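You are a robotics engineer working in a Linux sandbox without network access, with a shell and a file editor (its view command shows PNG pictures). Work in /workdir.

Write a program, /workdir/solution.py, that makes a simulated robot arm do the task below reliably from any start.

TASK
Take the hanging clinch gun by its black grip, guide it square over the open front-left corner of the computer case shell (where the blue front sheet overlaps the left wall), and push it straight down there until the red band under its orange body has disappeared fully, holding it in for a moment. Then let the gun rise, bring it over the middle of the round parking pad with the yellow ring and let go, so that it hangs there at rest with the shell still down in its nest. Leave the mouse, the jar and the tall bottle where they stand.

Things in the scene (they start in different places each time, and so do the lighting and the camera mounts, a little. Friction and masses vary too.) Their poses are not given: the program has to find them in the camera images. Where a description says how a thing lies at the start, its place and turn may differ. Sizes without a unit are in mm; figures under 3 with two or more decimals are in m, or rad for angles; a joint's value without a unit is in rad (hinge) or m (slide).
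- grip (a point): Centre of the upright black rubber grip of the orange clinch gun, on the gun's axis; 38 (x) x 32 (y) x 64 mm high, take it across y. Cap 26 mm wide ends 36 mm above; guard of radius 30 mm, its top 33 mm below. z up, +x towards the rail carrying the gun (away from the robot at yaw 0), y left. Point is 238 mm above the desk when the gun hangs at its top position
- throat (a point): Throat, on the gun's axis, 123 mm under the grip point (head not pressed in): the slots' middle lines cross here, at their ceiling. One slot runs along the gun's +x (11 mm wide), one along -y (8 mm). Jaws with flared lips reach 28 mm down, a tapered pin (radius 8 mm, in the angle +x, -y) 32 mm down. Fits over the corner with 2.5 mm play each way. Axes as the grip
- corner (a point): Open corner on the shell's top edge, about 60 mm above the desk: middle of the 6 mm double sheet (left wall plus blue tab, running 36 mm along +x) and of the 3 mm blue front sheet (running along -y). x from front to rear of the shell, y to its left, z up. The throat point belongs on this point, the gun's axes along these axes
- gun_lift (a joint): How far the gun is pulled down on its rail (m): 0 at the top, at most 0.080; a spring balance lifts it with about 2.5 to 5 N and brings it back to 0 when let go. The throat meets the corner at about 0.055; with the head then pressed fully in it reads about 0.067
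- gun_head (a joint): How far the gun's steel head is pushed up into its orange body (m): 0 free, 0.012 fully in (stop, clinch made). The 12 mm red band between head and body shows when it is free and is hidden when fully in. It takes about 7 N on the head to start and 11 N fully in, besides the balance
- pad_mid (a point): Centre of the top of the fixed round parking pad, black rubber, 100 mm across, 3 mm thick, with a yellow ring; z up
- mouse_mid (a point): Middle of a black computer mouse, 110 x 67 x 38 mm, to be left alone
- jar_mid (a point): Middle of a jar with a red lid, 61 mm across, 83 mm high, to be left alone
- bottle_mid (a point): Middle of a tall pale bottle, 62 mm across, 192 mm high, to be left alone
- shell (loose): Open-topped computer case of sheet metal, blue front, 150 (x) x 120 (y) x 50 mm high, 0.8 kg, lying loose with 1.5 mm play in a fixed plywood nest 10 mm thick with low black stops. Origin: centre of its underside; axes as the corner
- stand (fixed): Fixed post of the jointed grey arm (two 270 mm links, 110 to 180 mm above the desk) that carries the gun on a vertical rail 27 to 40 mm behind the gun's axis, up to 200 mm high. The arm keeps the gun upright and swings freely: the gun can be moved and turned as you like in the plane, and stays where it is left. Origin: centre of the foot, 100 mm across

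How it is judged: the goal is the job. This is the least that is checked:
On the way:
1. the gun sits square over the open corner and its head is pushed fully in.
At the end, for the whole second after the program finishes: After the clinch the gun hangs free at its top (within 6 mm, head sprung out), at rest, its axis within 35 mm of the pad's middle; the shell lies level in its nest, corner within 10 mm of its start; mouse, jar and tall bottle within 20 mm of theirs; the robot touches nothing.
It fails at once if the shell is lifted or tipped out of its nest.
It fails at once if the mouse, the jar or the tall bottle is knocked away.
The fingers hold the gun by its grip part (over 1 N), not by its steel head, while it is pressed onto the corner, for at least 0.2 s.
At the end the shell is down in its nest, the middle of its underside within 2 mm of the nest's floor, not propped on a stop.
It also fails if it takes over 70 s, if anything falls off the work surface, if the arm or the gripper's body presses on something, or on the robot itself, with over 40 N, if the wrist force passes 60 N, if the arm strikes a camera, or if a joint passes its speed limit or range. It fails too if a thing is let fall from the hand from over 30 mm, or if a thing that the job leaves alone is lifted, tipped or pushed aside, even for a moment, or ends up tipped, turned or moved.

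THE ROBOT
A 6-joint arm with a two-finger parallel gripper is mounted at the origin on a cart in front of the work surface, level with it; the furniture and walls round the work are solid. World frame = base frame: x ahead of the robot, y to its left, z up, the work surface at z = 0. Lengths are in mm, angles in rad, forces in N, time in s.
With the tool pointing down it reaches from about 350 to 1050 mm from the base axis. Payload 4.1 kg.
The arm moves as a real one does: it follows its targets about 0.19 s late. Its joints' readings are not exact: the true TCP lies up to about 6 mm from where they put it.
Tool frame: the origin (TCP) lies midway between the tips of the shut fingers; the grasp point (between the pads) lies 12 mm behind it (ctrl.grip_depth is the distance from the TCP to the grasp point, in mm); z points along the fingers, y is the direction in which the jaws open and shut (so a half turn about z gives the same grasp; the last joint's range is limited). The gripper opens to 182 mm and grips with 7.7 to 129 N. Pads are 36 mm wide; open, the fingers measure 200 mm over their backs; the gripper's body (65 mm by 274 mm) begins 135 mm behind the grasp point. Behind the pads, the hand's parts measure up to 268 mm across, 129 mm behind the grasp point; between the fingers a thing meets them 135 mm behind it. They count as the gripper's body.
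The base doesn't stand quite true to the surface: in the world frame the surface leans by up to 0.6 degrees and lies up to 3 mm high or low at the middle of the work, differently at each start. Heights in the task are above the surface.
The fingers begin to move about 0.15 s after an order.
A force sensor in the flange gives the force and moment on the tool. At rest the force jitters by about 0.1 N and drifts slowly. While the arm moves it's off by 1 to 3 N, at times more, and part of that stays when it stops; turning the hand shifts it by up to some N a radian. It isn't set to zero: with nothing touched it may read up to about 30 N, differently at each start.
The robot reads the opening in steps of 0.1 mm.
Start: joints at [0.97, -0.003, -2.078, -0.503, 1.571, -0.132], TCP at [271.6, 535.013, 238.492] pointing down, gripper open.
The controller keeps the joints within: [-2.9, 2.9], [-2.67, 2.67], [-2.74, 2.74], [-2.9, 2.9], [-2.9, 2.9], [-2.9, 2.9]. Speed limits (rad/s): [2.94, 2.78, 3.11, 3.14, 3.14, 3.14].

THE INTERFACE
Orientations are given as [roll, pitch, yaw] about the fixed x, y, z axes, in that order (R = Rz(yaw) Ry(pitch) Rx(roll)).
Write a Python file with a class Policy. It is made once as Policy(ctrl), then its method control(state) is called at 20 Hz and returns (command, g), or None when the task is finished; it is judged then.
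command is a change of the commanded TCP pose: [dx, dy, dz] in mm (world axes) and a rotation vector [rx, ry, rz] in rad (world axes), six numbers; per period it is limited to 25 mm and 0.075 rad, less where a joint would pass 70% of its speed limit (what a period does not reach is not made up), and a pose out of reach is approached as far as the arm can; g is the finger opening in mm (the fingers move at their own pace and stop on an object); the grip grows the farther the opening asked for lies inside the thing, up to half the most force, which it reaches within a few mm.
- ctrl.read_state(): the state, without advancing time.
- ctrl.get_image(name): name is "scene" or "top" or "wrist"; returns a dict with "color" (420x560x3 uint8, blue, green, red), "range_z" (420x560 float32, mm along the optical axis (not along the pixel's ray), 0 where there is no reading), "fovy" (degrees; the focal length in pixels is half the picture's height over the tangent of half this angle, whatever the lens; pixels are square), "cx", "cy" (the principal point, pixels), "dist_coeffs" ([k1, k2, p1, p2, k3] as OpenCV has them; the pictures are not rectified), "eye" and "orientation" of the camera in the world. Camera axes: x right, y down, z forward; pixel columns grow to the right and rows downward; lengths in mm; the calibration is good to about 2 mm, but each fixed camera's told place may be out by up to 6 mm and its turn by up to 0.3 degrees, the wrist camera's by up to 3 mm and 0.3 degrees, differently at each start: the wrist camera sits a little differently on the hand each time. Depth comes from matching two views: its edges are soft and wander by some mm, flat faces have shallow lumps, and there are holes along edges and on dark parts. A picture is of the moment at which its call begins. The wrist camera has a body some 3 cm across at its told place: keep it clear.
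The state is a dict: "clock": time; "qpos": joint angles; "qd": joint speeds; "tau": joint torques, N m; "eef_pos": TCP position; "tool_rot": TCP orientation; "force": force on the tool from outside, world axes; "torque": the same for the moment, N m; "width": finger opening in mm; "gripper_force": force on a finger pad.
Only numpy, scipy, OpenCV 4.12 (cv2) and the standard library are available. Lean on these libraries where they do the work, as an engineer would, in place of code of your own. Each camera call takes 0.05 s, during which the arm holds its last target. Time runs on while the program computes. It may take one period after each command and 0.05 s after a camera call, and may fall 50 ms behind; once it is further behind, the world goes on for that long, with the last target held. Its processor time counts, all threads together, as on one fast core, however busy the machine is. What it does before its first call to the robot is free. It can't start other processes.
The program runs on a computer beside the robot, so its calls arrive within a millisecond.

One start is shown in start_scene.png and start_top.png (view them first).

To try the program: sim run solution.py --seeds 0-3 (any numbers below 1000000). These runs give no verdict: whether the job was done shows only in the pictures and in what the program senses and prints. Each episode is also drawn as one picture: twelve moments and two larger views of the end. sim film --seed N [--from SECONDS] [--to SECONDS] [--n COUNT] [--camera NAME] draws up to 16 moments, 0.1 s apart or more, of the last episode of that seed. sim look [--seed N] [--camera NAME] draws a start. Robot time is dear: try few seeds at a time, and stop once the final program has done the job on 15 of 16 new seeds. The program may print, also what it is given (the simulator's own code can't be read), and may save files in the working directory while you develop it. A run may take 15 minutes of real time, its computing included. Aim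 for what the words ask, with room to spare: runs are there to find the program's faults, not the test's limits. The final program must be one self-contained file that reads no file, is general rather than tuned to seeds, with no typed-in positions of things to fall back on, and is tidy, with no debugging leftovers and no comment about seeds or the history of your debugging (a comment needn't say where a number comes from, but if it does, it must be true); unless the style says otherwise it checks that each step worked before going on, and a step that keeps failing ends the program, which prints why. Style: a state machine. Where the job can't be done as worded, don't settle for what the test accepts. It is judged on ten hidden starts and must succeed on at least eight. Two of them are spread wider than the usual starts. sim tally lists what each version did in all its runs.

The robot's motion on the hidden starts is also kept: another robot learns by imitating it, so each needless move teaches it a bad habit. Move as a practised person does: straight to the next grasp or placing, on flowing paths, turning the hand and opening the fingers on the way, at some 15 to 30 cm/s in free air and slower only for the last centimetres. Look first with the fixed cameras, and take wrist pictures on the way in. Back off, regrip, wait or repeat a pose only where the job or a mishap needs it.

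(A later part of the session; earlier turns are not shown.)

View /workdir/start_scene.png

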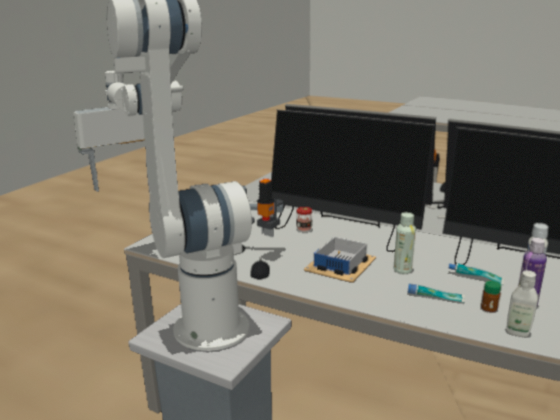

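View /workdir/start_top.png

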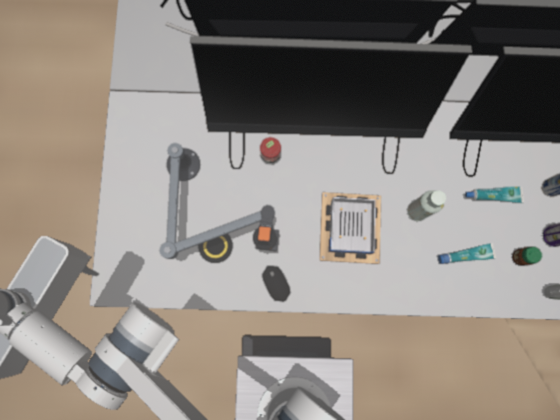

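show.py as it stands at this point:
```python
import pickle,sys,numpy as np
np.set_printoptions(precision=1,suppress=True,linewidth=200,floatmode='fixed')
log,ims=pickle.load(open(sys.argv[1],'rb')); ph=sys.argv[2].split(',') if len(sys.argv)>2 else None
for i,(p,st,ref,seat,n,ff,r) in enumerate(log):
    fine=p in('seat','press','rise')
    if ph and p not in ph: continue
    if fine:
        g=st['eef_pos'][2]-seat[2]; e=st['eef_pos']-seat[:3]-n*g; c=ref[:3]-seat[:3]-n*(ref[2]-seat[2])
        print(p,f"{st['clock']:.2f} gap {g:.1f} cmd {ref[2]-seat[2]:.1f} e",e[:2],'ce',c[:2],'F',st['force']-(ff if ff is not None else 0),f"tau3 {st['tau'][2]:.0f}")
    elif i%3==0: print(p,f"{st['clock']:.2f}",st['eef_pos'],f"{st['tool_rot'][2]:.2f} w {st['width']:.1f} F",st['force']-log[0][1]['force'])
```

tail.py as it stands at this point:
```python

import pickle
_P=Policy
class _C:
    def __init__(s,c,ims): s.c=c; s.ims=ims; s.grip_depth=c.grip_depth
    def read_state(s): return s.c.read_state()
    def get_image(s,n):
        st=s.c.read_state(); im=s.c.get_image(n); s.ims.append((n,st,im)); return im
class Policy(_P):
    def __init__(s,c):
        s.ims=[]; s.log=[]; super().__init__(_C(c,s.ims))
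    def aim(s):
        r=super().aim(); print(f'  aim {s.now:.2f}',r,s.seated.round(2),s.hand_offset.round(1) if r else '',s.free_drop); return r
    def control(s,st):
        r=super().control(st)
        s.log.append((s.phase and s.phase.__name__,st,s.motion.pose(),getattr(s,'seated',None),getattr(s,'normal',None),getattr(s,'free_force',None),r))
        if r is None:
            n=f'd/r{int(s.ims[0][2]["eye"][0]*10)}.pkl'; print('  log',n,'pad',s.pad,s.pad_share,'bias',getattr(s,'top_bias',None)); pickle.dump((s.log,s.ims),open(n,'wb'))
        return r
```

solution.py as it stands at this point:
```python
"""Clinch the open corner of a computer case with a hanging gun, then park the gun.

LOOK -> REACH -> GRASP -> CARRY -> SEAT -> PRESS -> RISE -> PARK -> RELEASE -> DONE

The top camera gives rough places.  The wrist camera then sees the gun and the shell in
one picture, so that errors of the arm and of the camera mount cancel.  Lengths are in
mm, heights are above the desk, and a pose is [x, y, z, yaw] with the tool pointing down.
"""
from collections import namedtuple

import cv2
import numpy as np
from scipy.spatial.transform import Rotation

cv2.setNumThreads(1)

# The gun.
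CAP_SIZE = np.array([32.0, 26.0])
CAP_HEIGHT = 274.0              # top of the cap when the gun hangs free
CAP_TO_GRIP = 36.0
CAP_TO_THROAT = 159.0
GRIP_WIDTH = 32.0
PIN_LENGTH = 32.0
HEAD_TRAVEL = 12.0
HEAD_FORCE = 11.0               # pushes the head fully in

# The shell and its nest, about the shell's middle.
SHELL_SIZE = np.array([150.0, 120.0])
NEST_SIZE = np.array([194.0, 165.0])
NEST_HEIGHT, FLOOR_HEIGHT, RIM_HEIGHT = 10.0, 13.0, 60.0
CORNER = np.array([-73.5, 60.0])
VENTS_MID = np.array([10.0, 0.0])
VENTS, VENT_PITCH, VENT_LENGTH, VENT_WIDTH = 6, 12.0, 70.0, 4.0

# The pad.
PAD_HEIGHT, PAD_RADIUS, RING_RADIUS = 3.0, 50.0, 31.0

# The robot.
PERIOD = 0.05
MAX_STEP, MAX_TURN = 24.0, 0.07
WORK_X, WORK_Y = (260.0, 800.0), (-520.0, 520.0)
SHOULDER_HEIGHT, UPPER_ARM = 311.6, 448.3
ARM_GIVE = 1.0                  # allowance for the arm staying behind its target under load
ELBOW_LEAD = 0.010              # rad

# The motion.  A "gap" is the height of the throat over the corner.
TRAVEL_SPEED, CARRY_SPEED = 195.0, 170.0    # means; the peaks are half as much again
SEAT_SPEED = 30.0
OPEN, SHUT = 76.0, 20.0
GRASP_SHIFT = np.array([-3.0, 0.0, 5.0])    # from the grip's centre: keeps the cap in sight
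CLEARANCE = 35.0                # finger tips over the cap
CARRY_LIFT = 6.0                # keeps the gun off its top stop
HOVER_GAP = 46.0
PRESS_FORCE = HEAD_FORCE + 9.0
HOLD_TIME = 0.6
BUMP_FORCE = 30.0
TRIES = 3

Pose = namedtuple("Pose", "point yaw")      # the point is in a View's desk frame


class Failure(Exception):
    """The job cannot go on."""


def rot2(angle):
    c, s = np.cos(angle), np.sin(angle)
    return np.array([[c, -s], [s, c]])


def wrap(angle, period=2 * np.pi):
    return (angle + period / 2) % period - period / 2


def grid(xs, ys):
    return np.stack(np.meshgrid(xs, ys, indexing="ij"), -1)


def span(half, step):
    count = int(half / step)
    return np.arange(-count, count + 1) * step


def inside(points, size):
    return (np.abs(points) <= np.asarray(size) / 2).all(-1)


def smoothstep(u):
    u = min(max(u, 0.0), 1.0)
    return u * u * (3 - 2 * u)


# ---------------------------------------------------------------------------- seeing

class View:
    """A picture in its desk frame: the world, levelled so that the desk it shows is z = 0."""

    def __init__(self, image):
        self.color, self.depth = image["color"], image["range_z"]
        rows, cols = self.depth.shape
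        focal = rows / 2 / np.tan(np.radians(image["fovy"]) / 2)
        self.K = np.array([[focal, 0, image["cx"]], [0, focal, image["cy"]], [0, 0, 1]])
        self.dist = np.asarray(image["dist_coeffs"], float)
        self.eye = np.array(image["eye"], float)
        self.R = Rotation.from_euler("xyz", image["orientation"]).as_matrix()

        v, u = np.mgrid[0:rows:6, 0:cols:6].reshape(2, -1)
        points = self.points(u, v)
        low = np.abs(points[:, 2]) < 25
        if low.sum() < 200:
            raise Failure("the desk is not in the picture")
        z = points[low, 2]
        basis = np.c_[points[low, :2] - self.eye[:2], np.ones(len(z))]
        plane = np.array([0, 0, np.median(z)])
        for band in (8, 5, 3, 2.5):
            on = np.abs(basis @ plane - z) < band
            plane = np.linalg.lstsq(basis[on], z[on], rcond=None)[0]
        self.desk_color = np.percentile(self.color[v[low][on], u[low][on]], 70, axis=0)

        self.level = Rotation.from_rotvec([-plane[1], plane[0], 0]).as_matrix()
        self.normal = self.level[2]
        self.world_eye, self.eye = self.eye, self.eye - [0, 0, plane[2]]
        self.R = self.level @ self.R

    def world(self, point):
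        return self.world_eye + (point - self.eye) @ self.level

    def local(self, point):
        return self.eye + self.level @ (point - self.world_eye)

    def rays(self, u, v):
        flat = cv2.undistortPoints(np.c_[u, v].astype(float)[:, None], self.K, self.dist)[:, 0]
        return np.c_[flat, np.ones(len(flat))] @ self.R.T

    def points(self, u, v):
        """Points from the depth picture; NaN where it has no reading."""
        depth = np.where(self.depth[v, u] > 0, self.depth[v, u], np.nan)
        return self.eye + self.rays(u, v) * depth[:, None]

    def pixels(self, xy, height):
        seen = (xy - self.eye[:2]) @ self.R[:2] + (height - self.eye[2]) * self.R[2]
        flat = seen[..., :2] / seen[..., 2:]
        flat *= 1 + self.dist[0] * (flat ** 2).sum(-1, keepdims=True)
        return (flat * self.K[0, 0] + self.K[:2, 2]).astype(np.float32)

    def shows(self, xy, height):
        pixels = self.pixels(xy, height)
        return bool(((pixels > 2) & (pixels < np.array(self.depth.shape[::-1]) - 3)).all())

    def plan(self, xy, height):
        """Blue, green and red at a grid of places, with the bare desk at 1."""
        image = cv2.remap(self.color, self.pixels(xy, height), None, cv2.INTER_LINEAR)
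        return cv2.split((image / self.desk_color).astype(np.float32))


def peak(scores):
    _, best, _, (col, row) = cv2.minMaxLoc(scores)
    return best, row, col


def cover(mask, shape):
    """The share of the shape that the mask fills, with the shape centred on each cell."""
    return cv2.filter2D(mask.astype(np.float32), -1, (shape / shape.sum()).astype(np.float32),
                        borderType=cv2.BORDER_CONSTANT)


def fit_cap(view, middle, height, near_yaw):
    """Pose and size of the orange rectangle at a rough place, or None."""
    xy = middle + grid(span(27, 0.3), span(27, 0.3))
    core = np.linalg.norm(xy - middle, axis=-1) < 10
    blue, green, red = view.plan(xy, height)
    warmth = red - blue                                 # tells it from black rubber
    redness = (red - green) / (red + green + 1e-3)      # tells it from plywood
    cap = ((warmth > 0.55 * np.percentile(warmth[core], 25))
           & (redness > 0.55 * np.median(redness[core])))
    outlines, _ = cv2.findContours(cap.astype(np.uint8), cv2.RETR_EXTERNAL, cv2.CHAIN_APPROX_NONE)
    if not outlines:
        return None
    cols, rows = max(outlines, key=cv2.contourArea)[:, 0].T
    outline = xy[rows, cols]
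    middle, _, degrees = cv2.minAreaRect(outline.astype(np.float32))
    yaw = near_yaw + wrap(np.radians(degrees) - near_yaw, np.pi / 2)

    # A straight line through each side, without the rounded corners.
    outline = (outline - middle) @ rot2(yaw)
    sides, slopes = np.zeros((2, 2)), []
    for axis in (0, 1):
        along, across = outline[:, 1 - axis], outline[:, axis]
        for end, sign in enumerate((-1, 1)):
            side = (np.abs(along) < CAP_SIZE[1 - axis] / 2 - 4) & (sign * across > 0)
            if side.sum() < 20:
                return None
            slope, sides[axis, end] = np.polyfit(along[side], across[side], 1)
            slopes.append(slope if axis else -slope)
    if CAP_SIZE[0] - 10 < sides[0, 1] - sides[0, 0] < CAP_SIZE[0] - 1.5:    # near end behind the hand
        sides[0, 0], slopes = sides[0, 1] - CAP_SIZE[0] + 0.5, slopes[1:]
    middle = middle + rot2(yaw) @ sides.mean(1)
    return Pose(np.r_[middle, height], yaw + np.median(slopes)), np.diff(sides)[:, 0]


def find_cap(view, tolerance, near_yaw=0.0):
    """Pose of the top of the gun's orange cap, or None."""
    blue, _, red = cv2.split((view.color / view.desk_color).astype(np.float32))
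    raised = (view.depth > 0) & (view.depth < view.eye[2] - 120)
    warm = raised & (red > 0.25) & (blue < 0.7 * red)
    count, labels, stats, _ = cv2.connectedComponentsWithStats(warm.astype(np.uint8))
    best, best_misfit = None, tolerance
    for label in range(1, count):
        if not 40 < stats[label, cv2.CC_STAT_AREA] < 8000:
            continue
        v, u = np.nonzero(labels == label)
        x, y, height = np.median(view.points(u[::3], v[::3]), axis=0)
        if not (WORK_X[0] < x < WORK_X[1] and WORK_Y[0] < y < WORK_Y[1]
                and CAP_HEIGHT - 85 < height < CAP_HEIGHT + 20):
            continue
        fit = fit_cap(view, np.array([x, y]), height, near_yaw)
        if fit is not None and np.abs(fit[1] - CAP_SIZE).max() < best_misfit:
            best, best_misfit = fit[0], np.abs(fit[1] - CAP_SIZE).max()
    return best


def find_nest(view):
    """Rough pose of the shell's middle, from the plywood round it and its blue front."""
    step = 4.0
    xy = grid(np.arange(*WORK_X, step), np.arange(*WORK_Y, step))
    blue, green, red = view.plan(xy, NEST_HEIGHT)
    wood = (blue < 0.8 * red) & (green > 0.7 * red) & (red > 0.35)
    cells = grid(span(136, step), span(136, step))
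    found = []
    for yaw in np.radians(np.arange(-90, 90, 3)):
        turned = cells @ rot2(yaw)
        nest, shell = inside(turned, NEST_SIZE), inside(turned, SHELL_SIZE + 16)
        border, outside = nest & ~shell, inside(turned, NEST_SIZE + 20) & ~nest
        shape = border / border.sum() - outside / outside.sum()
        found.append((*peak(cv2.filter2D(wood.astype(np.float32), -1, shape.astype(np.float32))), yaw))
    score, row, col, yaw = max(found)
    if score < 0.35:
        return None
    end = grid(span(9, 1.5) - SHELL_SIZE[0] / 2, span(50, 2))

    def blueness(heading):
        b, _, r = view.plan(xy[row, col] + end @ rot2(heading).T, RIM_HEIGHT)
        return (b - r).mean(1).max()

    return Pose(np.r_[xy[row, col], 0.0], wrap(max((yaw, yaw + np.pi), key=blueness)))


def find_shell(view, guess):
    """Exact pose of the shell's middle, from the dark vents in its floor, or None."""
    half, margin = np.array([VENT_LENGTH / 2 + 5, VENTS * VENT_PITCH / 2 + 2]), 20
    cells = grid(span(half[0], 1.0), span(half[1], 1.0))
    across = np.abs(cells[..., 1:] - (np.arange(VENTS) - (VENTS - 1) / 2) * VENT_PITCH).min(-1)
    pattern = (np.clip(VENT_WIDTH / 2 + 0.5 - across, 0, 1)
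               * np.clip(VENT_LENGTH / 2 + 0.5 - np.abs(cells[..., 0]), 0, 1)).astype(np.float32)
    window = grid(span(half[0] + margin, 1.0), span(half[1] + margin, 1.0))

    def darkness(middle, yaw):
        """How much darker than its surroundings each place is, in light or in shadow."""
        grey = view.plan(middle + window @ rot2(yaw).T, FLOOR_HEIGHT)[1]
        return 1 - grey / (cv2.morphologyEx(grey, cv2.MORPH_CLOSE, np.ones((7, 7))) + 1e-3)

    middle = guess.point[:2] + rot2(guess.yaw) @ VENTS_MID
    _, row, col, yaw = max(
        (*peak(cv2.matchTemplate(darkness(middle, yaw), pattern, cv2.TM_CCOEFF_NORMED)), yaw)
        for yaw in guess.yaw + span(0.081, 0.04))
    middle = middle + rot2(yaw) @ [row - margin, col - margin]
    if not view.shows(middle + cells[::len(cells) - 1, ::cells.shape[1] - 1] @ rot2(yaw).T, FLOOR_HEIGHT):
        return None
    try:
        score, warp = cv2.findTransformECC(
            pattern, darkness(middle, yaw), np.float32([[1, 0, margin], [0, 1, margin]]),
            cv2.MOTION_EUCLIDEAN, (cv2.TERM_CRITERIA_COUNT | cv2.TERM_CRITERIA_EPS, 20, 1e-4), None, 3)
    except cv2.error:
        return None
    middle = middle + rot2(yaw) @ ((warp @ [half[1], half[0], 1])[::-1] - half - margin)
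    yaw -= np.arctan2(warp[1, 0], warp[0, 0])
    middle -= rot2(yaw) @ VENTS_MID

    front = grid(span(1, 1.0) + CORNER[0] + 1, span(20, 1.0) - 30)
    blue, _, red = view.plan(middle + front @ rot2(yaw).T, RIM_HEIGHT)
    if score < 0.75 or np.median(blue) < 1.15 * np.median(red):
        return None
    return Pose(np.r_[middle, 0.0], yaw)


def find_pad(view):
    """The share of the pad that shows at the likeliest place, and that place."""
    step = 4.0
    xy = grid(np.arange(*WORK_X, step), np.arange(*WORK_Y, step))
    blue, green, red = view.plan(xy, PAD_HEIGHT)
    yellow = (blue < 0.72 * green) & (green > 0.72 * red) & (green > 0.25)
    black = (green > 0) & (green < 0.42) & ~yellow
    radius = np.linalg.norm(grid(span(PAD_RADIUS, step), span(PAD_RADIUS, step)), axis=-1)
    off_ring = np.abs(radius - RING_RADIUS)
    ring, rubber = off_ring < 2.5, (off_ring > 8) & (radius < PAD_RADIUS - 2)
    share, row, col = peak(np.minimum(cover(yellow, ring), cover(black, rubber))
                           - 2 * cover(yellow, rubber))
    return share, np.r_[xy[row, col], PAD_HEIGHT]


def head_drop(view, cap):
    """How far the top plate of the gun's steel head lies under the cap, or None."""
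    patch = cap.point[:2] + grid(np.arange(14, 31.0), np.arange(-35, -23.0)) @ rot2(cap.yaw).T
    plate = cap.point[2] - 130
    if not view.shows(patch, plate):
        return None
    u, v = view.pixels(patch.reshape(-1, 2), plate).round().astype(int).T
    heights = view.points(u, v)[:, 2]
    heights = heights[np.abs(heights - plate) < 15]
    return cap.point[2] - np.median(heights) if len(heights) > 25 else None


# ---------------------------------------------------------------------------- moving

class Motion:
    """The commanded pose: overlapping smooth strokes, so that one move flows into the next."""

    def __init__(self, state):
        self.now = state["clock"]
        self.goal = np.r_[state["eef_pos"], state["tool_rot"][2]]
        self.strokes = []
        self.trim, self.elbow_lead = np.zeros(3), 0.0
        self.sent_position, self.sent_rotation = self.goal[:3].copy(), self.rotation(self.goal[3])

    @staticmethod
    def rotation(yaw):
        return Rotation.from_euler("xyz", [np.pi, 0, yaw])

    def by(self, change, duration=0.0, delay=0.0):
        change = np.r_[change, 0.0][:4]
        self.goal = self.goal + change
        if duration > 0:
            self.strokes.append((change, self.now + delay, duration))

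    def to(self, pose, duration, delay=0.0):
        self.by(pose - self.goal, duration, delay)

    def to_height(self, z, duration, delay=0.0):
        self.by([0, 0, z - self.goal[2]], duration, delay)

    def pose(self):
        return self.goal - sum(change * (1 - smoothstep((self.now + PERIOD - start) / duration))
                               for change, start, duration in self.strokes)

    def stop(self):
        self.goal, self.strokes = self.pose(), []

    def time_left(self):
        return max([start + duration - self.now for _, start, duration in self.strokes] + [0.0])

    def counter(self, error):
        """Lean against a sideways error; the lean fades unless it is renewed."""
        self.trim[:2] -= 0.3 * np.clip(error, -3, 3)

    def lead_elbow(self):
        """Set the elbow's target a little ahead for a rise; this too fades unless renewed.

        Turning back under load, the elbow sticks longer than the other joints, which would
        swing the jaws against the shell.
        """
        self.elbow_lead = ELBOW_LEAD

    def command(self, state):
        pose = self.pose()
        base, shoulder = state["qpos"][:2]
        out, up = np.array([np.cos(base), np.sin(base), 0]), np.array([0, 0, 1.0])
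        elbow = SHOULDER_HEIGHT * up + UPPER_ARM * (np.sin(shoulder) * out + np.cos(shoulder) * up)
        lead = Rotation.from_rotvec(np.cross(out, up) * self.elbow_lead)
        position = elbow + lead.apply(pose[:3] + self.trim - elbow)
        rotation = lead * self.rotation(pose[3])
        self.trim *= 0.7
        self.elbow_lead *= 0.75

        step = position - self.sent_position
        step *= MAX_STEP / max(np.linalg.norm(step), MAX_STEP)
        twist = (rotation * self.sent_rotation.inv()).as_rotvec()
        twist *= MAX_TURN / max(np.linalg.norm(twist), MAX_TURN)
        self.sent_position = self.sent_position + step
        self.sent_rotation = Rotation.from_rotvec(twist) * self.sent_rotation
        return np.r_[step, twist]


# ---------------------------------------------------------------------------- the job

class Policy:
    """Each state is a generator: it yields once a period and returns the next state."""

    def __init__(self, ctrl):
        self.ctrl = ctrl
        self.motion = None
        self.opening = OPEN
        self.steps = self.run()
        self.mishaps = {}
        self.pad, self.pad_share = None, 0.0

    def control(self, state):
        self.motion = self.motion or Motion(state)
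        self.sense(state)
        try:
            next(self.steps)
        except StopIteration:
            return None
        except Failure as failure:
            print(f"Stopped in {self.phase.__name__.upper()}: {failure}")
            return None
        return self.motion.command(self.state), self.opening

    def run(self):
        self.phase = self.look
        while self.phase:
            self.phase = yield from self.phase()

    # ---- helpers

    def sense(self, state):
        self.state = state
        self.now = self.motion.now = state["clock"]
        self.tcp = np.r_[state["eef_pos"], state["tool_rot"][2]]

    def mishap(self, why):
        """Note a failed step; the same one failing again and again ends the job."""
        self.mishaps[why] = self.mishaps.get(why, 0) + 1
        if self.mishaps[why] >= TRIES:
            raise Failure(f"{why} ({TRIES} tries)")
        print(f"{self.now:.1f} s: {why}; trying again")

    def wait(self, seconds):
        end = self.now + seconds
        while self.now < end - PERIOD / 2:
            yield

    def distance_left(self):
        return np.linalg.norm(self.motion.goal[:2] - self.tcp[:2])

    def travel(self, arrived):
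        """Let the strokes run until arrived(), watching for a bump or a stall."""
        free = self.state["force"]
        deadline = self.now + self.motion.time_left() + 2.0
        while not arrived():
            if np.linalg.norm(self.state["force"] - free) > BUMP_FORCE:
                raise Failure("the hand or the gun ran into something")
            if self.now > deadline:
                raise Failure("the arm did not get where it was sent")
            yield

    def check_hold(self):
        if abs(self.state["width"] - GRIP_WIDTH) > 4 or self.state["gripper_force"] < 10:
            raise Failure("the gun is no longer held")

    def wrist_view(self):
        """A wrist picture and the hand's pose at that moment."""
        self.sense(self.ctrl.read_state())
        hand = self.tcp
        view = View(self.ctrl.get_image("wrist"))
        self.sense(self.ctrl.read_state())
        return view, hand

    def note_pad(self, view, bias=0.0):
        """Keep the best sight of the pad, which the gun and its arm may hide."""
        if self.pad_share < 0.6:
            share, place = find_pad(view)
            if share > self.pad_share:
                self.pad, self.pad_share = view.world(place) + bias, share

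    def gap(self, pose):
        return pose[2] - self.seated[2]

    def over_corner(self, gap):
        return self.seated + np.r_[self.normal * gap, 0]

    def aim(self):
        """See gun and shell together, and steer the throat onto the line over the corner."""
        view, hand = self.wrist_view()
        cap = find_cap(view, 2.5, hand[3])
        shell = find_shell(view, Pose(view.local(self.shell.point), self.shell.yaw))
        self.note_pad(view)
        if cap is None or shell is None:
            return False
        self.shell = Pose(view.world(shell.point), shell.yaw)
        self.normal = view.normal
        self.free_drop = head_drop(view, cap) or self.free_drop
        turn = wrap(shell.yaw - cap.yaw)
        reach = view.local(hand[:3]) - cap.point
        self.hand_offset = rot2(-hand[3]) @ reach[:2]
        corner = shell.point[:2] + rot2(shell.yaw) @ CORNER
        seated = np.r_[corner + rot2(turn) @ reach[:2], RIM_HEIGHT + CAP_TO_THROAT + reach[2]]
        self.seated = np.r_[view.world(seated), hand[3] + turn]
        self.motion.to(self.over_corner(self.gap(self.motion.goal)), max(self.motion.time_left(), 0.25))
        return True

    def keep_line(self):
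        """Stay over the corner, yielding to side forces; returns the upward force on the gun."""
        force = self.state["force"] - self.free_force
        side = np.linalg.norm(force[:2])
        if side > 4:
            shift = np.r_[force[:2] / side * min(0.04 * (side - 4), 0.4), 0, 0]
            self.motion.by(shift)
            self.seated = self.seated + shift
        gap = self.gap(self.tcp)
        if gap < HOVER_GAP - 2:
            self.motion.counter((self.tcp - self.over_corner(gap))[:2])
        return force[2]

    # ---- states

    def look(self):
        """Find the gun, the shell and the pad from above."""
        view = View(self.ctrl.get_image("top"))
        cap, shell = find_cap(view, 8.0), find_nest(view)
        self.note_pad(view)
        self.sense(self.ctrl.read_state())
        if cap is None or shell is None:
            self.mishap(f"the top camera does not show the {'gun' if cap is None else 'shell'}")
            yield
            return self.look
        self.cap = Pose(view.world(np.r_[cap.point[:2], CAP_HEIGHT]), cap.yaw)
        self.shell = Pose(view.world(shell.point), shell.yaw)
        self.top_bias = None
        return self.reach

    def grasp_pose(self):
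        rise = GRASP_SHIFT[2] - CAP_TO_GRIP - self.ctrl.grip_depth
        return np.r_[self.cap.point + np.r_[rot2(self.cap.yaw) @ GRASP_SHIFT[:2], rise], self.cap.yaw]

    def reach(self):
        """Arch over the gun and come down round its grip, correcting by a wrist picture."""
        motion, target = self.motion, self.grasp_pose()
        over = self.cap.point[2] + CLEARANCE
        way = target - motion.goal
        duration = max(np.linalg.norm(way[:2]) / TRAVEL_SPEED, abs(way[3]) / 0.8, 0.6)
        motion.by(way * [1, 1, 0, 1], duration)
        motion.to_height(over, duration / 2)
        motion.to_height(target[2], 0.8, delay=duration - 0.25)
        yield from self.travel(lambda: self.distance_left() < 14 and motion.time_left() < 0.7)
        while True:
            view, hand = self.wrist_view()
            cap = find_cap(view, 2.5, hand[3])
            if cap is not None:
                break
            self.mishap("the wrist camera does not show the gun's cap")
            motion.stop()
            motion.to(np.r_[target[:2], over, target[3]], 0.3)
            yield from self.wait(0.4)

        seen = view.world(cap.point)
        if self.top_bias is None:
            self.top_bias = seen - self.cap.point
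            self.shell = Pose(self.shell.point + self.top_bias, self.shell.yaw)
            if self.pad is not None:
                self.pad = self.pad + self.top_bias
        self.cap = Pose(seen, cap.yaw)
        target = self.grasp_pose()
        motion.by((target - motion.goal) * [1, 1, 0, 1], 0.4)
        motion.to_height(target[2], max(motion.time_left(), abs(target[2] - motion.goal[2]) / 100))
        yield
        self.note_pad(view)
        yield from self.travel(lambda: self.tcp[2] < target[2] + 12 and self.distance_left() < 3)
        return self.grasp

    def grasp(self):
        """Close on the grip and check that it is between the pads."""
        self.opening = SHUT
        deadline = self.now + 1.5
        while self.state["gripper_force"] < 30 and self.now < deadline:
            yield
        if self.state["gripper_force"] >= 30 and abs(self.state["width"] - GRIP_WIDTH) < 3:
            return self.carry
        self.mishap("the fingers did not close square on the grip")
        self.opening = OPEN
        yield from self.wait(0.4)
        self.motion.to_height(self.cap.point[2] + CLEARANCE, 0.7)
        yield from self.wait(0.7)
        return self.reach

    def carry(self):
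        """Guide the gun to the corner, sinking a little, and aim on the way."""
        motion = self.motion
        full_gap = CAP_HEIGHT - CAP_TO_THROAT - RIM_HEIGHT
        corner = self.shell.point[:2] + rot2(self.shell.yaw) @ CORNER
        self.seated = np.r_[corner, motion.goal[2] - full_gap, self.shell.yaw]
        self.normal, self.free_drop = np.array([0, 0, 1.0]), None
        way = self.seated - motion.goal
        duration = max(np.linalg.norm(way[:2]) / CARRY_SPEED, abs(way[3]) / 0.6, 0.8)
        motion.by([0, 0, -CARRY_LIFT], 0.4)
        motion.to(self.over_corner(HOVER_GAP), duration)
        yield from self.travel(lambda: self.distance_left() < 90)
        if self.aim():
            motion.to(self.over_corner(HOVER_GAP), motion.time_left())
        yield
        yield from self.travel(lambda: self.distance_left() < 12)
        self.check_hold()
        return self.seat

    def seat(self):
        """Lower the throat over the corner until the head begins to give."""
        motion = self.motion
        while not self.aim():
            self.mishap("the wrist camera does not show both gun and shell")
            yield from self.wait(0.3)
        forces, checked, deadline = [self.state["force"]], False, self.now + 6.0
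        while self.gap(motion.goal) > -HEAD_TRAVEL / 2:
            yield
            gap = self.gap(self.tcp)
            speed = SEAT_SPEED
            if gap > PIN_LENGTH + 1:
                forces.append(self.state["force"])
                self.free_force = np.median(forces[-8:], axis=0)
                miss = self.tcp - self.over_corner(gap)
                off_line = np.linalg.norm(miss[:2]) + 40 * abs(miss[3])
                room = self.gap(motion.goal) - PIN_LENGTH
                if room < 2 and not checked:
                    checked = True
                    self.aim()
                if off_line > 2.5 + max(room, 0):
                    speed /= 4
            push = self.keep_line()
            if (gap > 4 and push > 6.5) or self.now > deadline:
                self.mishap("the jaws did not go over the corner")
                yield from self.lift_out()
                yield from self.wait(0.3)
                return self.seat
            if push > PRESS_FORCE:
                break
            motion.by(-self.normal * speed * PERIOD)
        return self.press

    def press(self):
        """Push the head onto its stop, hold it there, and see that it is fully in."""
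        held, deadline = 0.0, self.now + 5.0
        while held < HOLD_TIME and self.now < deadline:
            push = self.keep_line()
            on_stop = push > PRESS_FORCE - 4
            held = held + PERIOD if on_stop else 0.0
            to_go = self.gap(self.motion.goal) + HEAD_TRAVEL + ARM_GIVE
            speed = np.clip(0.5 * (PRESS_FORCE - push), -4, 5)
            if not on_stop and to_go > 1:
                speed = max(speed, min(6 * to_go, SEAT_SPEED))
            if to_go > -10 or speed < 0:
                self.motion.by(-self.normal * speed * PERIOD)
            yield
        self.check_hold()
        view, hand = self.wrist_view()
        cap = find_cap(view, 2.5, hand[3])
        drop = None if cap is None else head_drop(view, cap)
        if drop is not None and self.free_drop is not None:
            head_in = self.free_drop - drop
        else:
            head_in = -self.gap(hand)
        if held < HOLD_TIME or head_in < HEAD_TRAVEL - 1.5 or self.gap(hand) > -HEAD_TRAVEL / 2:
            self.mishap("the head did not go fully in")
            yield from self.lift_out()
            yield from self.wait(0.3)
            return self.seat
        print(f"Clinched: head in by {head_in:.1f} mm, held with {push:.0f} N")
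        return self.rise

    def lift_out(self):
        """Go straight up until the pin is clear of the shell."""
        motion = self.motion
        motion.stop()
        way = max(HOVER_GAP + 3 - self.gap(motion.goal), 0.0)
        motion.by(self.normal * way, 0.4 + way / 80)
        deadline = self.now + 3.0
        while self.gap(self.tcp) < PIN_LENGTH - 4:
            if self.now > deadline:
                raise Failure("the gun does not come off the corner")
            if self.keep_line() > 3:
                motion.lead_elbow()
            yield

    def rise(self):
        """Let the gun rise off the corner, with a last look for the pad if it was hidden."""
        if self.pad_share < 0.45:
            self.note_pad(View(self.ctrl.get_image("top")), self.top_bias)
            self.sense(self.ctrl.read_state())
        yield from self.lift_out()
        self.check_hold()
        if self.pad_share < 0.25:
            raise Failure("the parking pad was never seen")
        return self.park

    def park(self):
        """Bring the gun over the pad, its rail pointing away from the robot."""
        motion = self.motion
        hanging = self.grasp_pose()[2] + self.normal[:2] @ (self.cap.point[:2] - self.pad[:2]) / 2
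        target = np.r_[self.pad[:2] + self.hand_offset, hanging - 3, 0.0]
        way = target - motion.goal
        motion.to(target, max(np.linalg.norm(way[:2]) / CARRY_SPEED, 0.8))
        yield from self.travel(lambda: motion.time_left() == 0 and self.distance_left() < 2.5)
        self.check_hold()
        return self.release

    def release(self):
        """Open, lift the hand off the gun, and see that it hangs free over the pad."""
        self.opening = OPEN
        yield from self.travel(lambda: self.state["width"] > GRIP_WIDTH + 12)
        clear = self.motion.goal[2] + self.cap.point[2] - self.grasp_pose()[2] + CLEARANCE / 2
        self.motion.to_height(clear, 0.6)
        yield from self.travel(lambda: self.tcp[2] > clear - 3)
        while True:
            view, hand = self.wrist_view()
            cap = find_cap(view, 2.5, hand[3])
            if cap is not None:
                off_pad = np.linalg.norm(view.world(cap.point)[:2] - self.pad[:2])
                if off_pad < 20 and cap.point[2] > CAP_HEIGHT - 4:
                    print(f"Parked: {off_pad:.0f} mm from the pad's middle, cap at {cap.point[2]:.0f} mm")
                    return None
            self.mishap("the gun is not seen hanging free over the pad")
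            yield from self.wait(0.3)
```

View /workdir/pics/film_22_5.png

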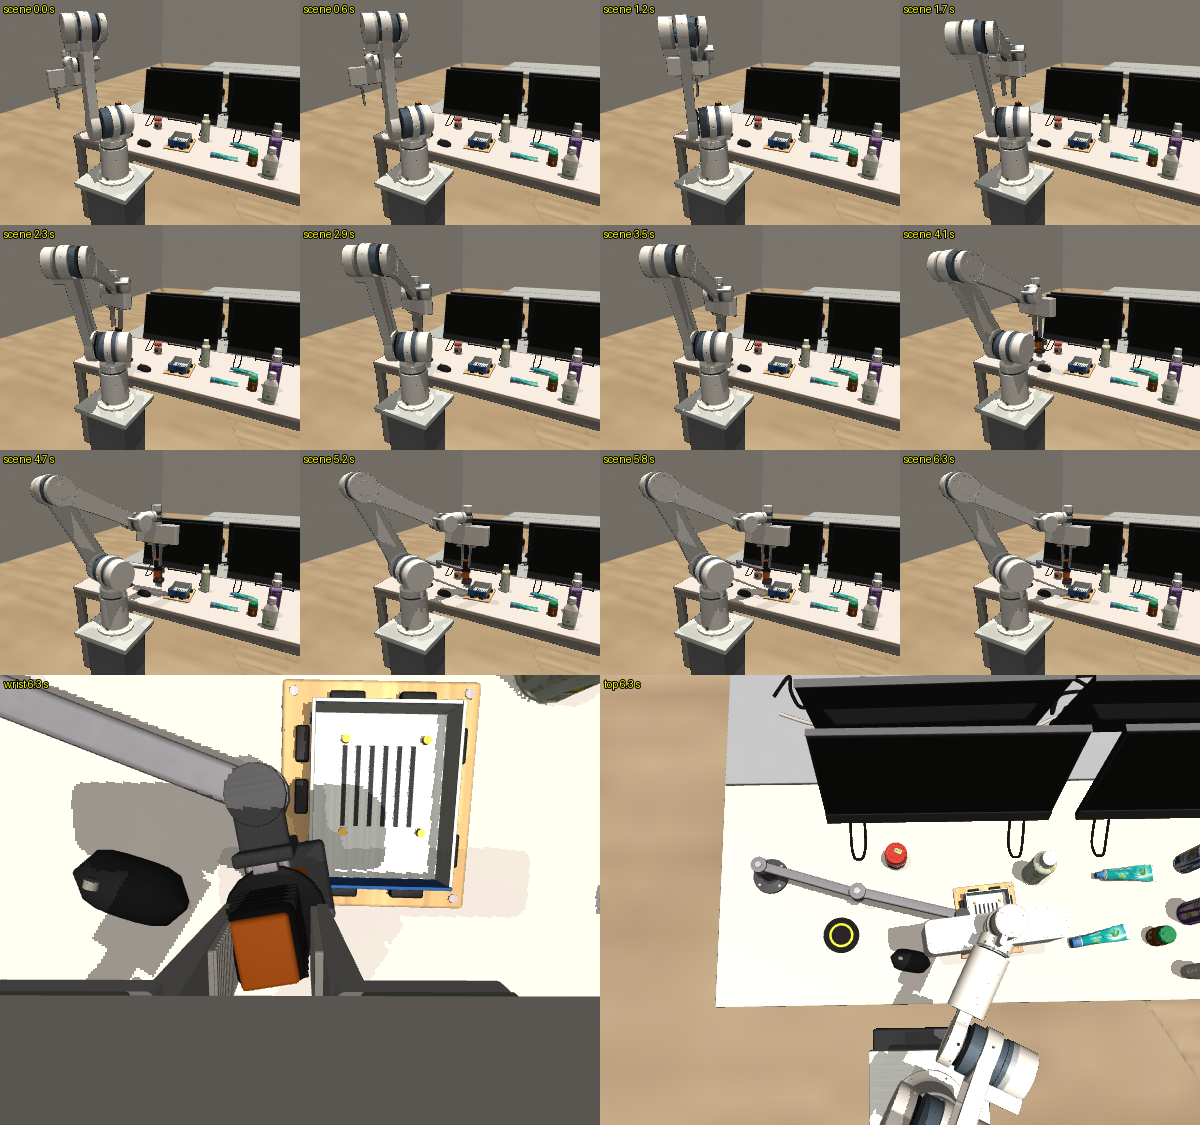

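```bash
cd /workdir; cat > st.py <<'E'
import pickle,sys,glob,numpy as np,cv2,solution as S
np.set_printoptions(precision=1,suppress=True,linewidth=200)
def geo(im):
    V=S.View(im); c=S.find_cap(V,8); n=S.find_nest(V)
    v,u=np.nonzero(V.depth>0); p=V.points(u,v)
    m=(p[:,2]>120)&(p[:,2]<200)&(p[:,1]>c.point[1]+60)&(p[:,1]<560)&(p[:,0]<740)&(p[:,0]>500)&(p[:,1]>280)
    q=p[m]; e=q[q[:,0]>np.percentile(q[:,0],99)-36]; post=np.median(e,0)
    k=n.point[:2]+S.rot2(n.yaw)@S.CORNER; hub=k+S.rot2(n.yaw)@[66,0]
    return V,post,k,n.yaw,np.linalg.norm(hub-post[:2]),c
if __name__=='__main__':
  for k in range(8):
    V,post,kk,y,d,c=geo(pickle.load(open(f'd/s{k}.pkl','rb'))['top']); print(k,post,kk,round(y,2),round(d),round(np.linalg.norm(kk-post[:2])))
  V,post,kk,y,d,c=geo(pickle.load(open('d/s4.pkl','rb'))['top'])
  xy=S.grid(np.arange(720,250,-.6),np.arange(520,-300,-.6))
  cv2.imwrite('a.png',np.clip(np.dstack(V.plan(xy,165))*190,0,255))
E
python3 st.py; python3 - <<'E'
import pickle,numpy as np
np.set_printoptions(precision=2,suppress=True,linewidth=200)
l,i=pickle.load(open('/workdir/d/r2958.pkl','rb'))
for p,st,*_ in l[-10:]: print(st['clock'],st['eef_pos'],st['tool_rot'][2],st['force']-l[-12][1]['force'],st['width'])
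E
```

View /workdir/a.png

```text
0 [664.5 427.8 142. ] [491.5 -39.9] 0.05 476 499
1 [656.3 351.7 139.2] [ 417.7 -128.2] -0.05 513 536
2 [667.9 313.6 142.6] [500.8 -17.2] -0.16 356 371
3 [674.6 360.6 144.1] [510.  -76.2] 0.16 438 467
4 [635.1 421.  143.5] [ 424.6 -136. ] 0.1 569 595
5 [639.8 327.5 143.9] [500.6 -56.2] -0.31 411 408
6 [697.4 352.2 140.6] [447.6  19.4] 0.21 369 416
7 [629.7 376.1 143.5] [473.7  35.8] -0.05 355 374
4.5333 [412.75 -15.18 221.75] -0.02796128523141772 [-2.36 -1.06  0.97] 31.65
4.5833 [411.83 -26.33 220.11] -0.014634577314272645 [-0.62 -0.59  1.01] 31.65
4.6333 [411.23 -37.13 218.41] -0.0016791192239387076 [-0.13 -0.1  -0.23] 31.65
4.6833 [410.87 -47.55 216.82] 0.010738497467849495 [-1.43  0.18 -1.25] 31.65
4.7833 [411.49 -66.82 215.65] 0.031724878182739946 [-2.56 -1.71 -0.44] 31.65
4.8333 [412.11 -74.9  215.66] 0.04152257154788397 [-1.6   2.84 -1.  ] 31.65
4.8833 [412.77 -83.13 215.68] 0.053427614901065734 [-1.84  5.88 -0.9 ] 31.65
4.9333 [413.51 -90.74 215.58] 0.06350860655344026 [-0.25  8.18 -0.21] 31.65
4.9833 [414.74 -95.99 215.32] 0.07379544248252845 [10.05 18.77 -6.17] 31.65
5.0333 [416.37 -98.81 214.97] 0.084393948147782 [ 8.83 33.25  0.76] 31.799999999999994
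[ WARN:0@1.760] global loadsave.cpp:1063 imwrite_ Unsupported depth image for selected encoder is fallbacked to CV_8U.
```

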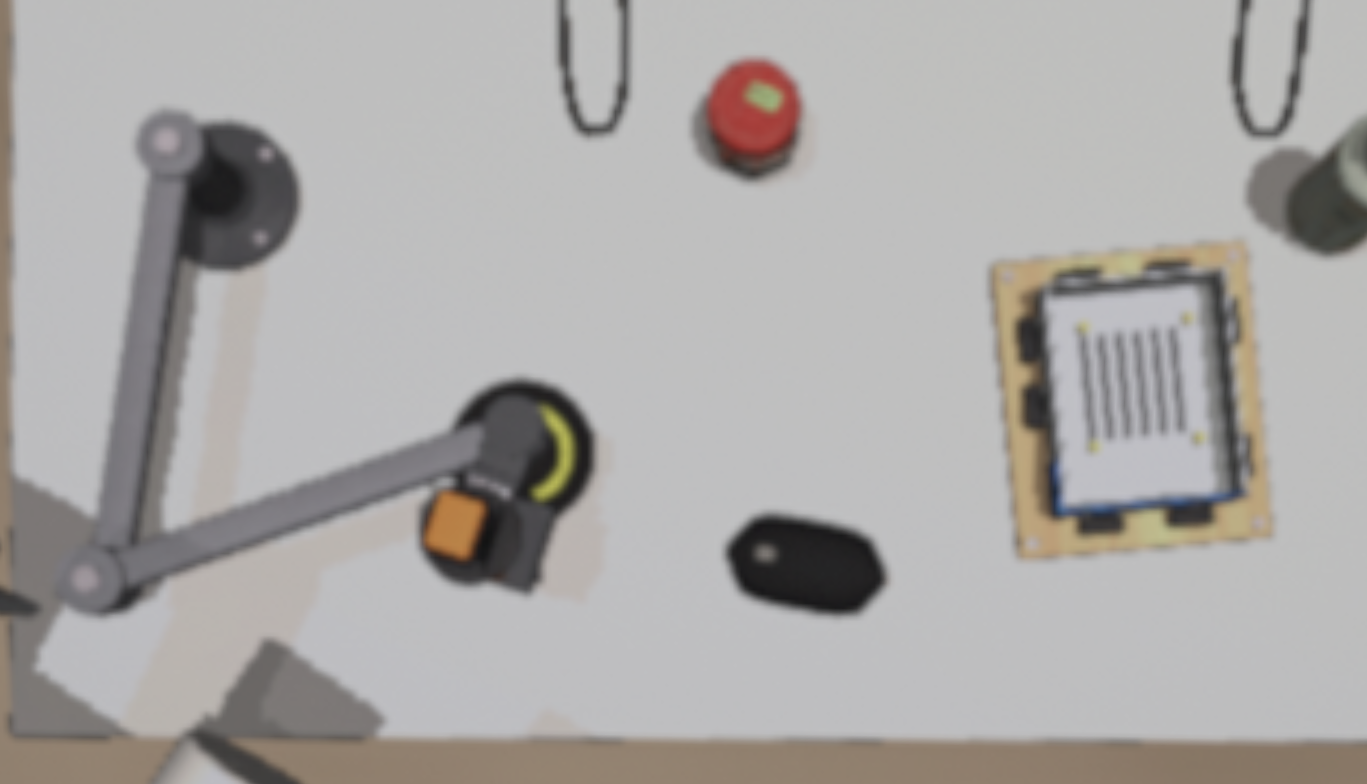

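```bash
cd /workdir; python3 - <<'E'
s=open('solution.py').read()
def rep(a,b):
    global s
    assert s.count(a)==1,a
    s=s.replace(a,b)
rep('''
# The shell and its nest''','''
# The jointed arm that carries it.
LINK_LENGTH = 270.0
LINK_HEIGHTS = (120.0, 190.0)
HUB = np.array([66.0, 0.0])     # its last joint, about the gun's axis

# The shell and its nest''')
rep('''def head_drop(''','''def find_post(view, cap):
    """Where the gun's arm is pivoted, by following its two links from the gun, or None."""
    v, u = np.nonzero((view.depth > 0) & (view.depth < view.eye[2] - 30))
    points = view.points(u, v)
    points = points[(points[:, 2] > LINK_HEIGHTS[0]) & (points[:, 2] < LINK_HEIGHTS[1]), :2]
    joint = cap.point[:2] + rot2(cap.yaw) @ HUB
    for _ in range(2):
        near = points[np.linalg.norm(points - joint, axis=1) < LINK_LENGTH - 20]

        def on_link(heading):
            along, across = ((near - joint) @ rot2(heading)).T
            return along, (along > 60) & (np.abs(across) < 18)

        def length_seen(heading):
            along, on = on_link(heading)
            return 10 * len(np.unique(along[on] // 10))

        heading = max(np.radians(np.arange(0, 360, 3)), key=length_seen)
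        if length_seen(heading) < 130:
            return None
        for _ in range(3):
            x, y = near[on_link(heading)[1]].mean(0) - joint
            heading = np.arctan2(y, x)
        points = points[np.abs(((points - joint) @ rot2(heading))[:, 1]) > 25]
        joint = joint + rot2(heading) @ [LINK_LENGTH, 0]
    return joint


def head_drop(''')
rep('''        self.note_pad(view)
        self.sense(self.ctrl.read_state())
        if cap is None or shell is None:
''','''        self.note_pad(view)
        if cap is None or shell is None:
''')
rep('''        self.cap = Pose(view.world(np.r_[cap.point[:2], CAP_HEIGHT]), cap.yaw)
        self.shell = Pose(view.world(shell.point), shell.yaw)
        self.top_bias = None
''','''        post = find_post(view, cap)
        if post is not None:
            hub = shell.point[:2] + rot2(shell.yaw) @ (CORNER + HUB)
            self.spare_reach = 2 * LINK_LENGTH - np.linalg.norm(hub - post)
        if self.spare_reach < -REACH_DOUBT:
            raise Failure(f"the gun's arm is about {-self.spare_reach:.0f} mm too short "
                          "to bring the gun square over the corner")
        self.cap = Pose(view.world(np.r_[cap.point[:2], CAP_HEIGHT]), cap.yaw)
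        self.shell = Pose(view.world(shell.point), shell.yaw)
        self.sense(self.ctrl.read_state())
''')
rep('''        self.pad, self.pad_share = None, 0.0
''','''        self.pad, self.pad_share = None, 0.0
        self.top_bias = None            # what the wrist camera adds to the top camera's places
        self.spare_reach = np.inf       # left in the gun's arm at the corner
        self.elbow_opening = False
''')
rep("TRIES = 3\n","REACH_DOUBT = 15.0              # allowance for error in judging the reach of the gun's arm\nTRIES = 3\n")
rep("CARRY_LIFT = 6.0 ","CARRY_LIFT = 5.0 ")
rep("HOVER_GAP = 46.0","HOVER_GAP = 48.0")
rep("HOVER_GAP + 3 - self.gap","HOVER_GAP - self.gap")
rep('''        except Failure as failure:
            print(f"Stopped in {self.phase.__name__.upper()}: {failure}")
            return None
''','')
rep('''        while self.phase:
            self.phase = yield from self.phase()
''','''        try:
            while self.phase:
                self.phase = yield from self.phase()
        except Failure as failure:
            print(f"Stopped in {self.phase.__name__.upper()}: {failure}")
            self.motion.stop()
            self.motion.to(self.tcp, 0.0)
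            yield from self.wait(0.3)
''')
rep('''state["tool_rot"][2]]

    def mishap''','''state["tool_rot"][2]]
        if abs(state["qd"][2]) > 0.008:
            self.elbow_opening = state["qd"][2] > 0

    def mishap''')
rep('''    def lead_elbow(self):
        """Set the elbow's target a little ahead for a rise; this too fades unless renewed.

        Turning back under load, the elbow sticks longer than the other joints, which would
        swing the jaws against the shell.
        """
        self.elbow_lead = ELBOW_LEAD
''','''    def lead_elbow(self, sign):
        """Set the elbow's target a little ahead (+1: to rise); this too fades unless renewed.

        On turning back, the elbow sticks longer than the other joints, which would swing
        the jaws against the shell.
        """
        self.elbow_lead = sign * ELBOW_LEAD
''')
rep("motion.lead_elbow()","motion.lead_elbow(+1)")
rep('''        motion.by([0, 0, -CARRY_LIFT], 0.4)
''','''        if self.spare_reach < 25:       # the gun's arm grows stiff as it straightens
            duration *= 1.4
        motion.by([0, 0, -CARRY_LIFT], 0.4)
''')
rep('''        yield from self.travel(lambda: self.distance_left() < 90)
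        if self.aim():
            motion.to(self.over_corner(HOVER_GAP), motion.time_left())
        yield
''','''        for distance in (90, 45):
            yield from self.travel(lambda: self.distance_left() < distance)
            if self.aim():
                motion.to(self.over_corner(HOVER_GAP), motion.time_left())
                break
            yield
''')
a=s.index("        forces, checked, deadline ="); b=s.index("    def press(self):")
s=s[:a]+'''        if self.elbow_opening:
            motion.lead_elbow(-1)
        self.free_force, forces = self.state["force"], []
        gap, checked, deadline = self.gap(self.tcp), False, self.now + 10.0
        while self.gap(motion.goal) > -HEAD_TRAVEL / 2:
            yield
            gap, last_gap = self.gap(self.tcp), gap
            speed = SEAT_SPEED
            if gap > PIN_LENGTH - 1:
                if gap < last_gap - 0.2:        # the rail's friction belongs to the free force
                    forces.append(self.state["force"])
                self.free_force = np.median(forces[-5:], axis=0) if forces else self.state["force"]
                miss = self.tcp - self.over_corner(gap)
                room = self.gap(motion.goal) - PIN_LENGTH
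                if np.linalg.norm(miss[:2]) + 40 * abs(miss[3]) > 2.5 + max(room, 0):
                    speed = CREEP_SPEED
                if room < 2 and not checked:
                    checked = True
                    self.aim()
            push = self.keep_line()
            if gap < 4 and push > HEAD_FORCE:
                break
            if push > HEAD_FORCE + 3 or self.now > deadline:
                self.mishap("the jaws did not go over the corner")
                return self.back_off
            if gap > 4 and push > 5.5:
                speed = CREEP_SPEED
            motion.by(-self.normal * speed * PERIOD)
        return self.press

'''+s[b:]
rep("SEAT_SPEED = 30.0","SEAT_SPEED, CREEP_SPEED = 30.0, 7.0")
rep('''            yield from self.lift_out()
            yield from self.wait(0.3)
            return self.seat
        print''','''            return self.back_off
        print''')
a=s.index("    def lift_out(self):"); b=s.index("    def rise(self):")
lo=s[a:b]; s=s[:a]+'''    def back_off(self):
        """After a mishap, go back up for another try."""
        yield from self.lift_out()
        yield from self.wait(self.motion.time_left() + 0.3)
        self.check_hold()
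        return self.seat

'''+s[b:]
rep("    # ---- states\n",lo.replace("until the pin is clear of the shell","until the jaws are clear of the shell")+"    # ---- states\n")
rep("LOOK -> REACH -> GRASP -> CARRY -> SEAT -> PRESS -> RISE -> PARK -> RELEASE -> DONE\n","LOOK -> REACH -> GRASP -> CARRY -> SEAT -> PRESS -> RISE -> PARK -> RELEASE\nA failed GRASP returns to REACH; a failed SEAT or PRESS goes by BACK_OFF to SEAT.\n")
open('solution.py','w').write(s)
E
cat > t3.py <<'E'
from st import *
import time
for k in range(8):
    V,post,kk,y,d,c=geo(pickle.load(open(f'd/s{k}.pkl','rb'))['top']); t=time.process_time(); print(k,post,S.find_post(V,c),time.process_time()-t)
E
python3 t3.py
sed -i "s/'pad',s.pad,/'spare',round(s.spare_reach,0),'pad',s.pad,/; s/print(f'  aim {s.now:.2f}',r,.*); return r/r or print(f'  aim miss {s.now:.2f}'); return r/" tail.py
cat solution.py tail.py > dev.py; sim run dev.py --seeds 5-6 | grep -v drawn; python3 show.py d/r3138.pkl seat | head -30
```

```text
0 [664.5 427.8 142. ] [668.5 425.5] 0.048816836999999946
1 [656.3 351.7 139.2] [659.3 347.8] 0.0494572499999999
2 [667.9 313.6 142.6] [670.  312.6] 0.048080128999999694
3 [674.6 360.6 144.1] [679.2 358. ] 0.05645192199999993
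4 [635.1 421.  143.5] [639.5 417.6] 0.04808774699999985
5 [639.8 327.5 143.9] [645.4 325.1] 0.049632377000000005
6 [697.4 352.2 140.6] [702.1 346.4] 0.04984856999999998
7 [629.7 376.1 143.5] [629.6 370.9] 0.04940750700000063
seed 5: ran (1.62 s, 0.12 s of it while the program computed)
  peaks (forces smoothed over 0.04 s; joint_speed as a share of its limit): {'wrist_N': 0.03, 'joint_speed': 0.0}
  printed:
    Stopped in LOOK: the gun's arm is about 25 mm too short to bring the gun square over the corner
      log d/r2958.pkl spare -25.0 pad [466.25477767 233.46960678  -3.41678068] 0.39217689633369446 bias None
seed 6: ran (14.32 s, 0.12 s of it while the program computed)
  peaks (forces smoothed over 0.04 s; joint_speed as a share of its limit): {'wrist_N': 30.56, 'joint_speed': 0.21}
  printed:
    Clinched: head in by 12.0 mm, held with 23 N
    Parked: 1 mm from the pad's middle, cap at 274 mm
      log d/r3138.pkl spare 126.0 pad [431.37027954 256.14837596   7.48180286] 0.6333333849906921 bias [-1.51458875 -1.7691894  -1.85655135]
2 run
seat 4.72 gap 42.3 cmd 48.0 e [-3.6  9.6] ce [ 0.3 -0.6] F [-0.4  0.5 -0.4] tau3 47
seat 4.83 gap 45.2 cmd 46.5 e [-1.8  2.8] ce [ 0.2 -0.4] F [0.0 0.0 0.0] tau3 43
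seat 4.88 gap 45.9 cmd 45.0 e [-1.3  1.5] ce [ 0.1 -0.2] F [0.0 0.0 0.0] tau3 39
seat 4.92 gap 45.9 cmd 43.5 e [-1.4  0.9] ce [ 0.0 -0.1] F [0.0 0.0 0.0] tau3 35
seat 4.97 gap 45.7 cmd 42.0 e [-1.4  0.7] ce [ 0.0 -0.0] F [0.0 0.0 0.0] tau3 31
seat 5.03 gap 45.4 cmd 40.5 e [-1.0  0.4] ce [ 0.0 -0.0] F [-0.5  0.2  0.0] tau3 26
seat 5.08 gap 45.2 cmd 39.0 e [0.0 0.1] ce [ 0.0 -0.0] F [ 0.1 -0.6  0.2] tau3 21
seat 5.12 gap 45.0 cmd 37.5 e [ 1.1 -0.2] ce [ 0.0 -0.0] F [ 0.0 -1.0  0.3] tau3 15
seat 5.17 gap 44.8 cmd 36.0 e [ 2.1 -0.5] ce [ 0.0 -0.0] F [-0.4 -0.7  1.2] tau3 9
seat 5.22 gap 44.7 cmd 34.5 e [ 3.2 -0.9] ce [ 0.0 -0.0] F [-1.1 -1.0  1.9] tau3 2
seat 5.28 gap 44.3 cmd 33.0 e [ 3.9 -1.1] ce [ 0.0 -0.0] F [ 0.0 -0.8  3.1] tau3 2
seat 5.33 gap 43.7 cmd 33.0 e [ 4.1 -0.9] ce [0.2 0.1] F [-0.4 -0.7  2.0] tau3 3
seat 5.42 gap 41.0 cmd 31.5 e [ 3.2 -0.6] ce [0.1 0.1] F [0.0 0.0 0.0] tau3 8
seat 5.47 gap 39.8 cmd 31.1 e [ 2.6 -0.5] ce [0.1 0.1] F [ 0.3  0.0 -0.4] tau3 8
seat 5.53 gap 38.9 cmd 29.6 e [ 2.3 -0.4] ce [0.0 0.0] F [ 0.0  0.4 -0.3] tau3 7
seat 5.58 gap 38.2 cmd 28.1 e [ 2.1 -0.3] ce [ 0.0 -0.0] F [ 0.3 -0.1 -0.1] tau3 7
seat 5.62 gap 37.5 cmd 26.6 e [ 2.0 -0.3] ce [ 0.0 -0.0] F [ 0.1  0.0 -0.2] tau3 6
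seat 5.67 gap 36.7 cmd 25.1 e [ 2.0 -0.3] ce [ 0.0 -0.0] F [0.5 0.6 0.1] tau3 6
seat 5.72 gap 35.7 cmd 23.6 e [ 2.0 -0.3] ce [ 0.0 -0.0] F [-0.1  0.5  0.0] tau3 6
seat 5.78 gap 34.4 cmd 22.1 e [ 2.0 -0.3] ce [ 0.0 -0.0] F [-0.6  0.0  0.1] tau3 6
seat 5.83 gap 33.0 cmd 20.6 e [ 2.1 -0.3] ce [ 0.0 -0.0] F [-0.5  0.0 -0.4] tau3 6
seat 5.88 gap 31.6 cmd 19.1 e [ 2.1 -0.3] ce [ 0.0 -0.0] F [ 0.3  0.0 -0.3] tau3 6
seat 5.92 gap 30.1 cmd 17.6 e [ 2.1 -0.3] ce [ 0.0 -0.0] F [-0.2  0.1  0.0] tau3 6
seat 5.97 gap 28.6 cmd 16.1 e [ 2.2 -0.3] ce [ 0.0 -0.0] F [-0.1  0.5 -0.2] tau3 6
seat 6.03 gap 27.1 cmd 14.6 e [ 2.2 -0.3] ce [ 0.0 -0.0] F [-0.3 -0.3 -0.4] tau3 6
seat 6.08 gap 25.6 cmd 13.1 e [ 2.2 -0.3] ce [ 0.0 -0.0] F [-0.4  0.3  0.5] tau3 6
seat 6.12 gap 24.1 cmd 11.6 e [ 2.3 -0.3] ce [ 0.0 -0.0] F [-0.3 -0.1 -0.1] tau3 6
seat 6.17 gap 22.6 cmd 10.1 e [ 2.3 -0.3] ce [ 0.0 -0.0] F [ 0.2  0.0 -0.1] tau3 6
seat 6.22 gap 21.1 cmd 8.6 e [ 2.3 -0.3] ce [ 0.0 -0.0] F [-0.1 -0.1  0.2] tau3 6
seat 6.28 gap 19.6 cmd 7.1 e [ 2.3 -0.3] ce [ 0.0 -0.0] F [ 0.1 -0.0  0.4] tau3 6
```

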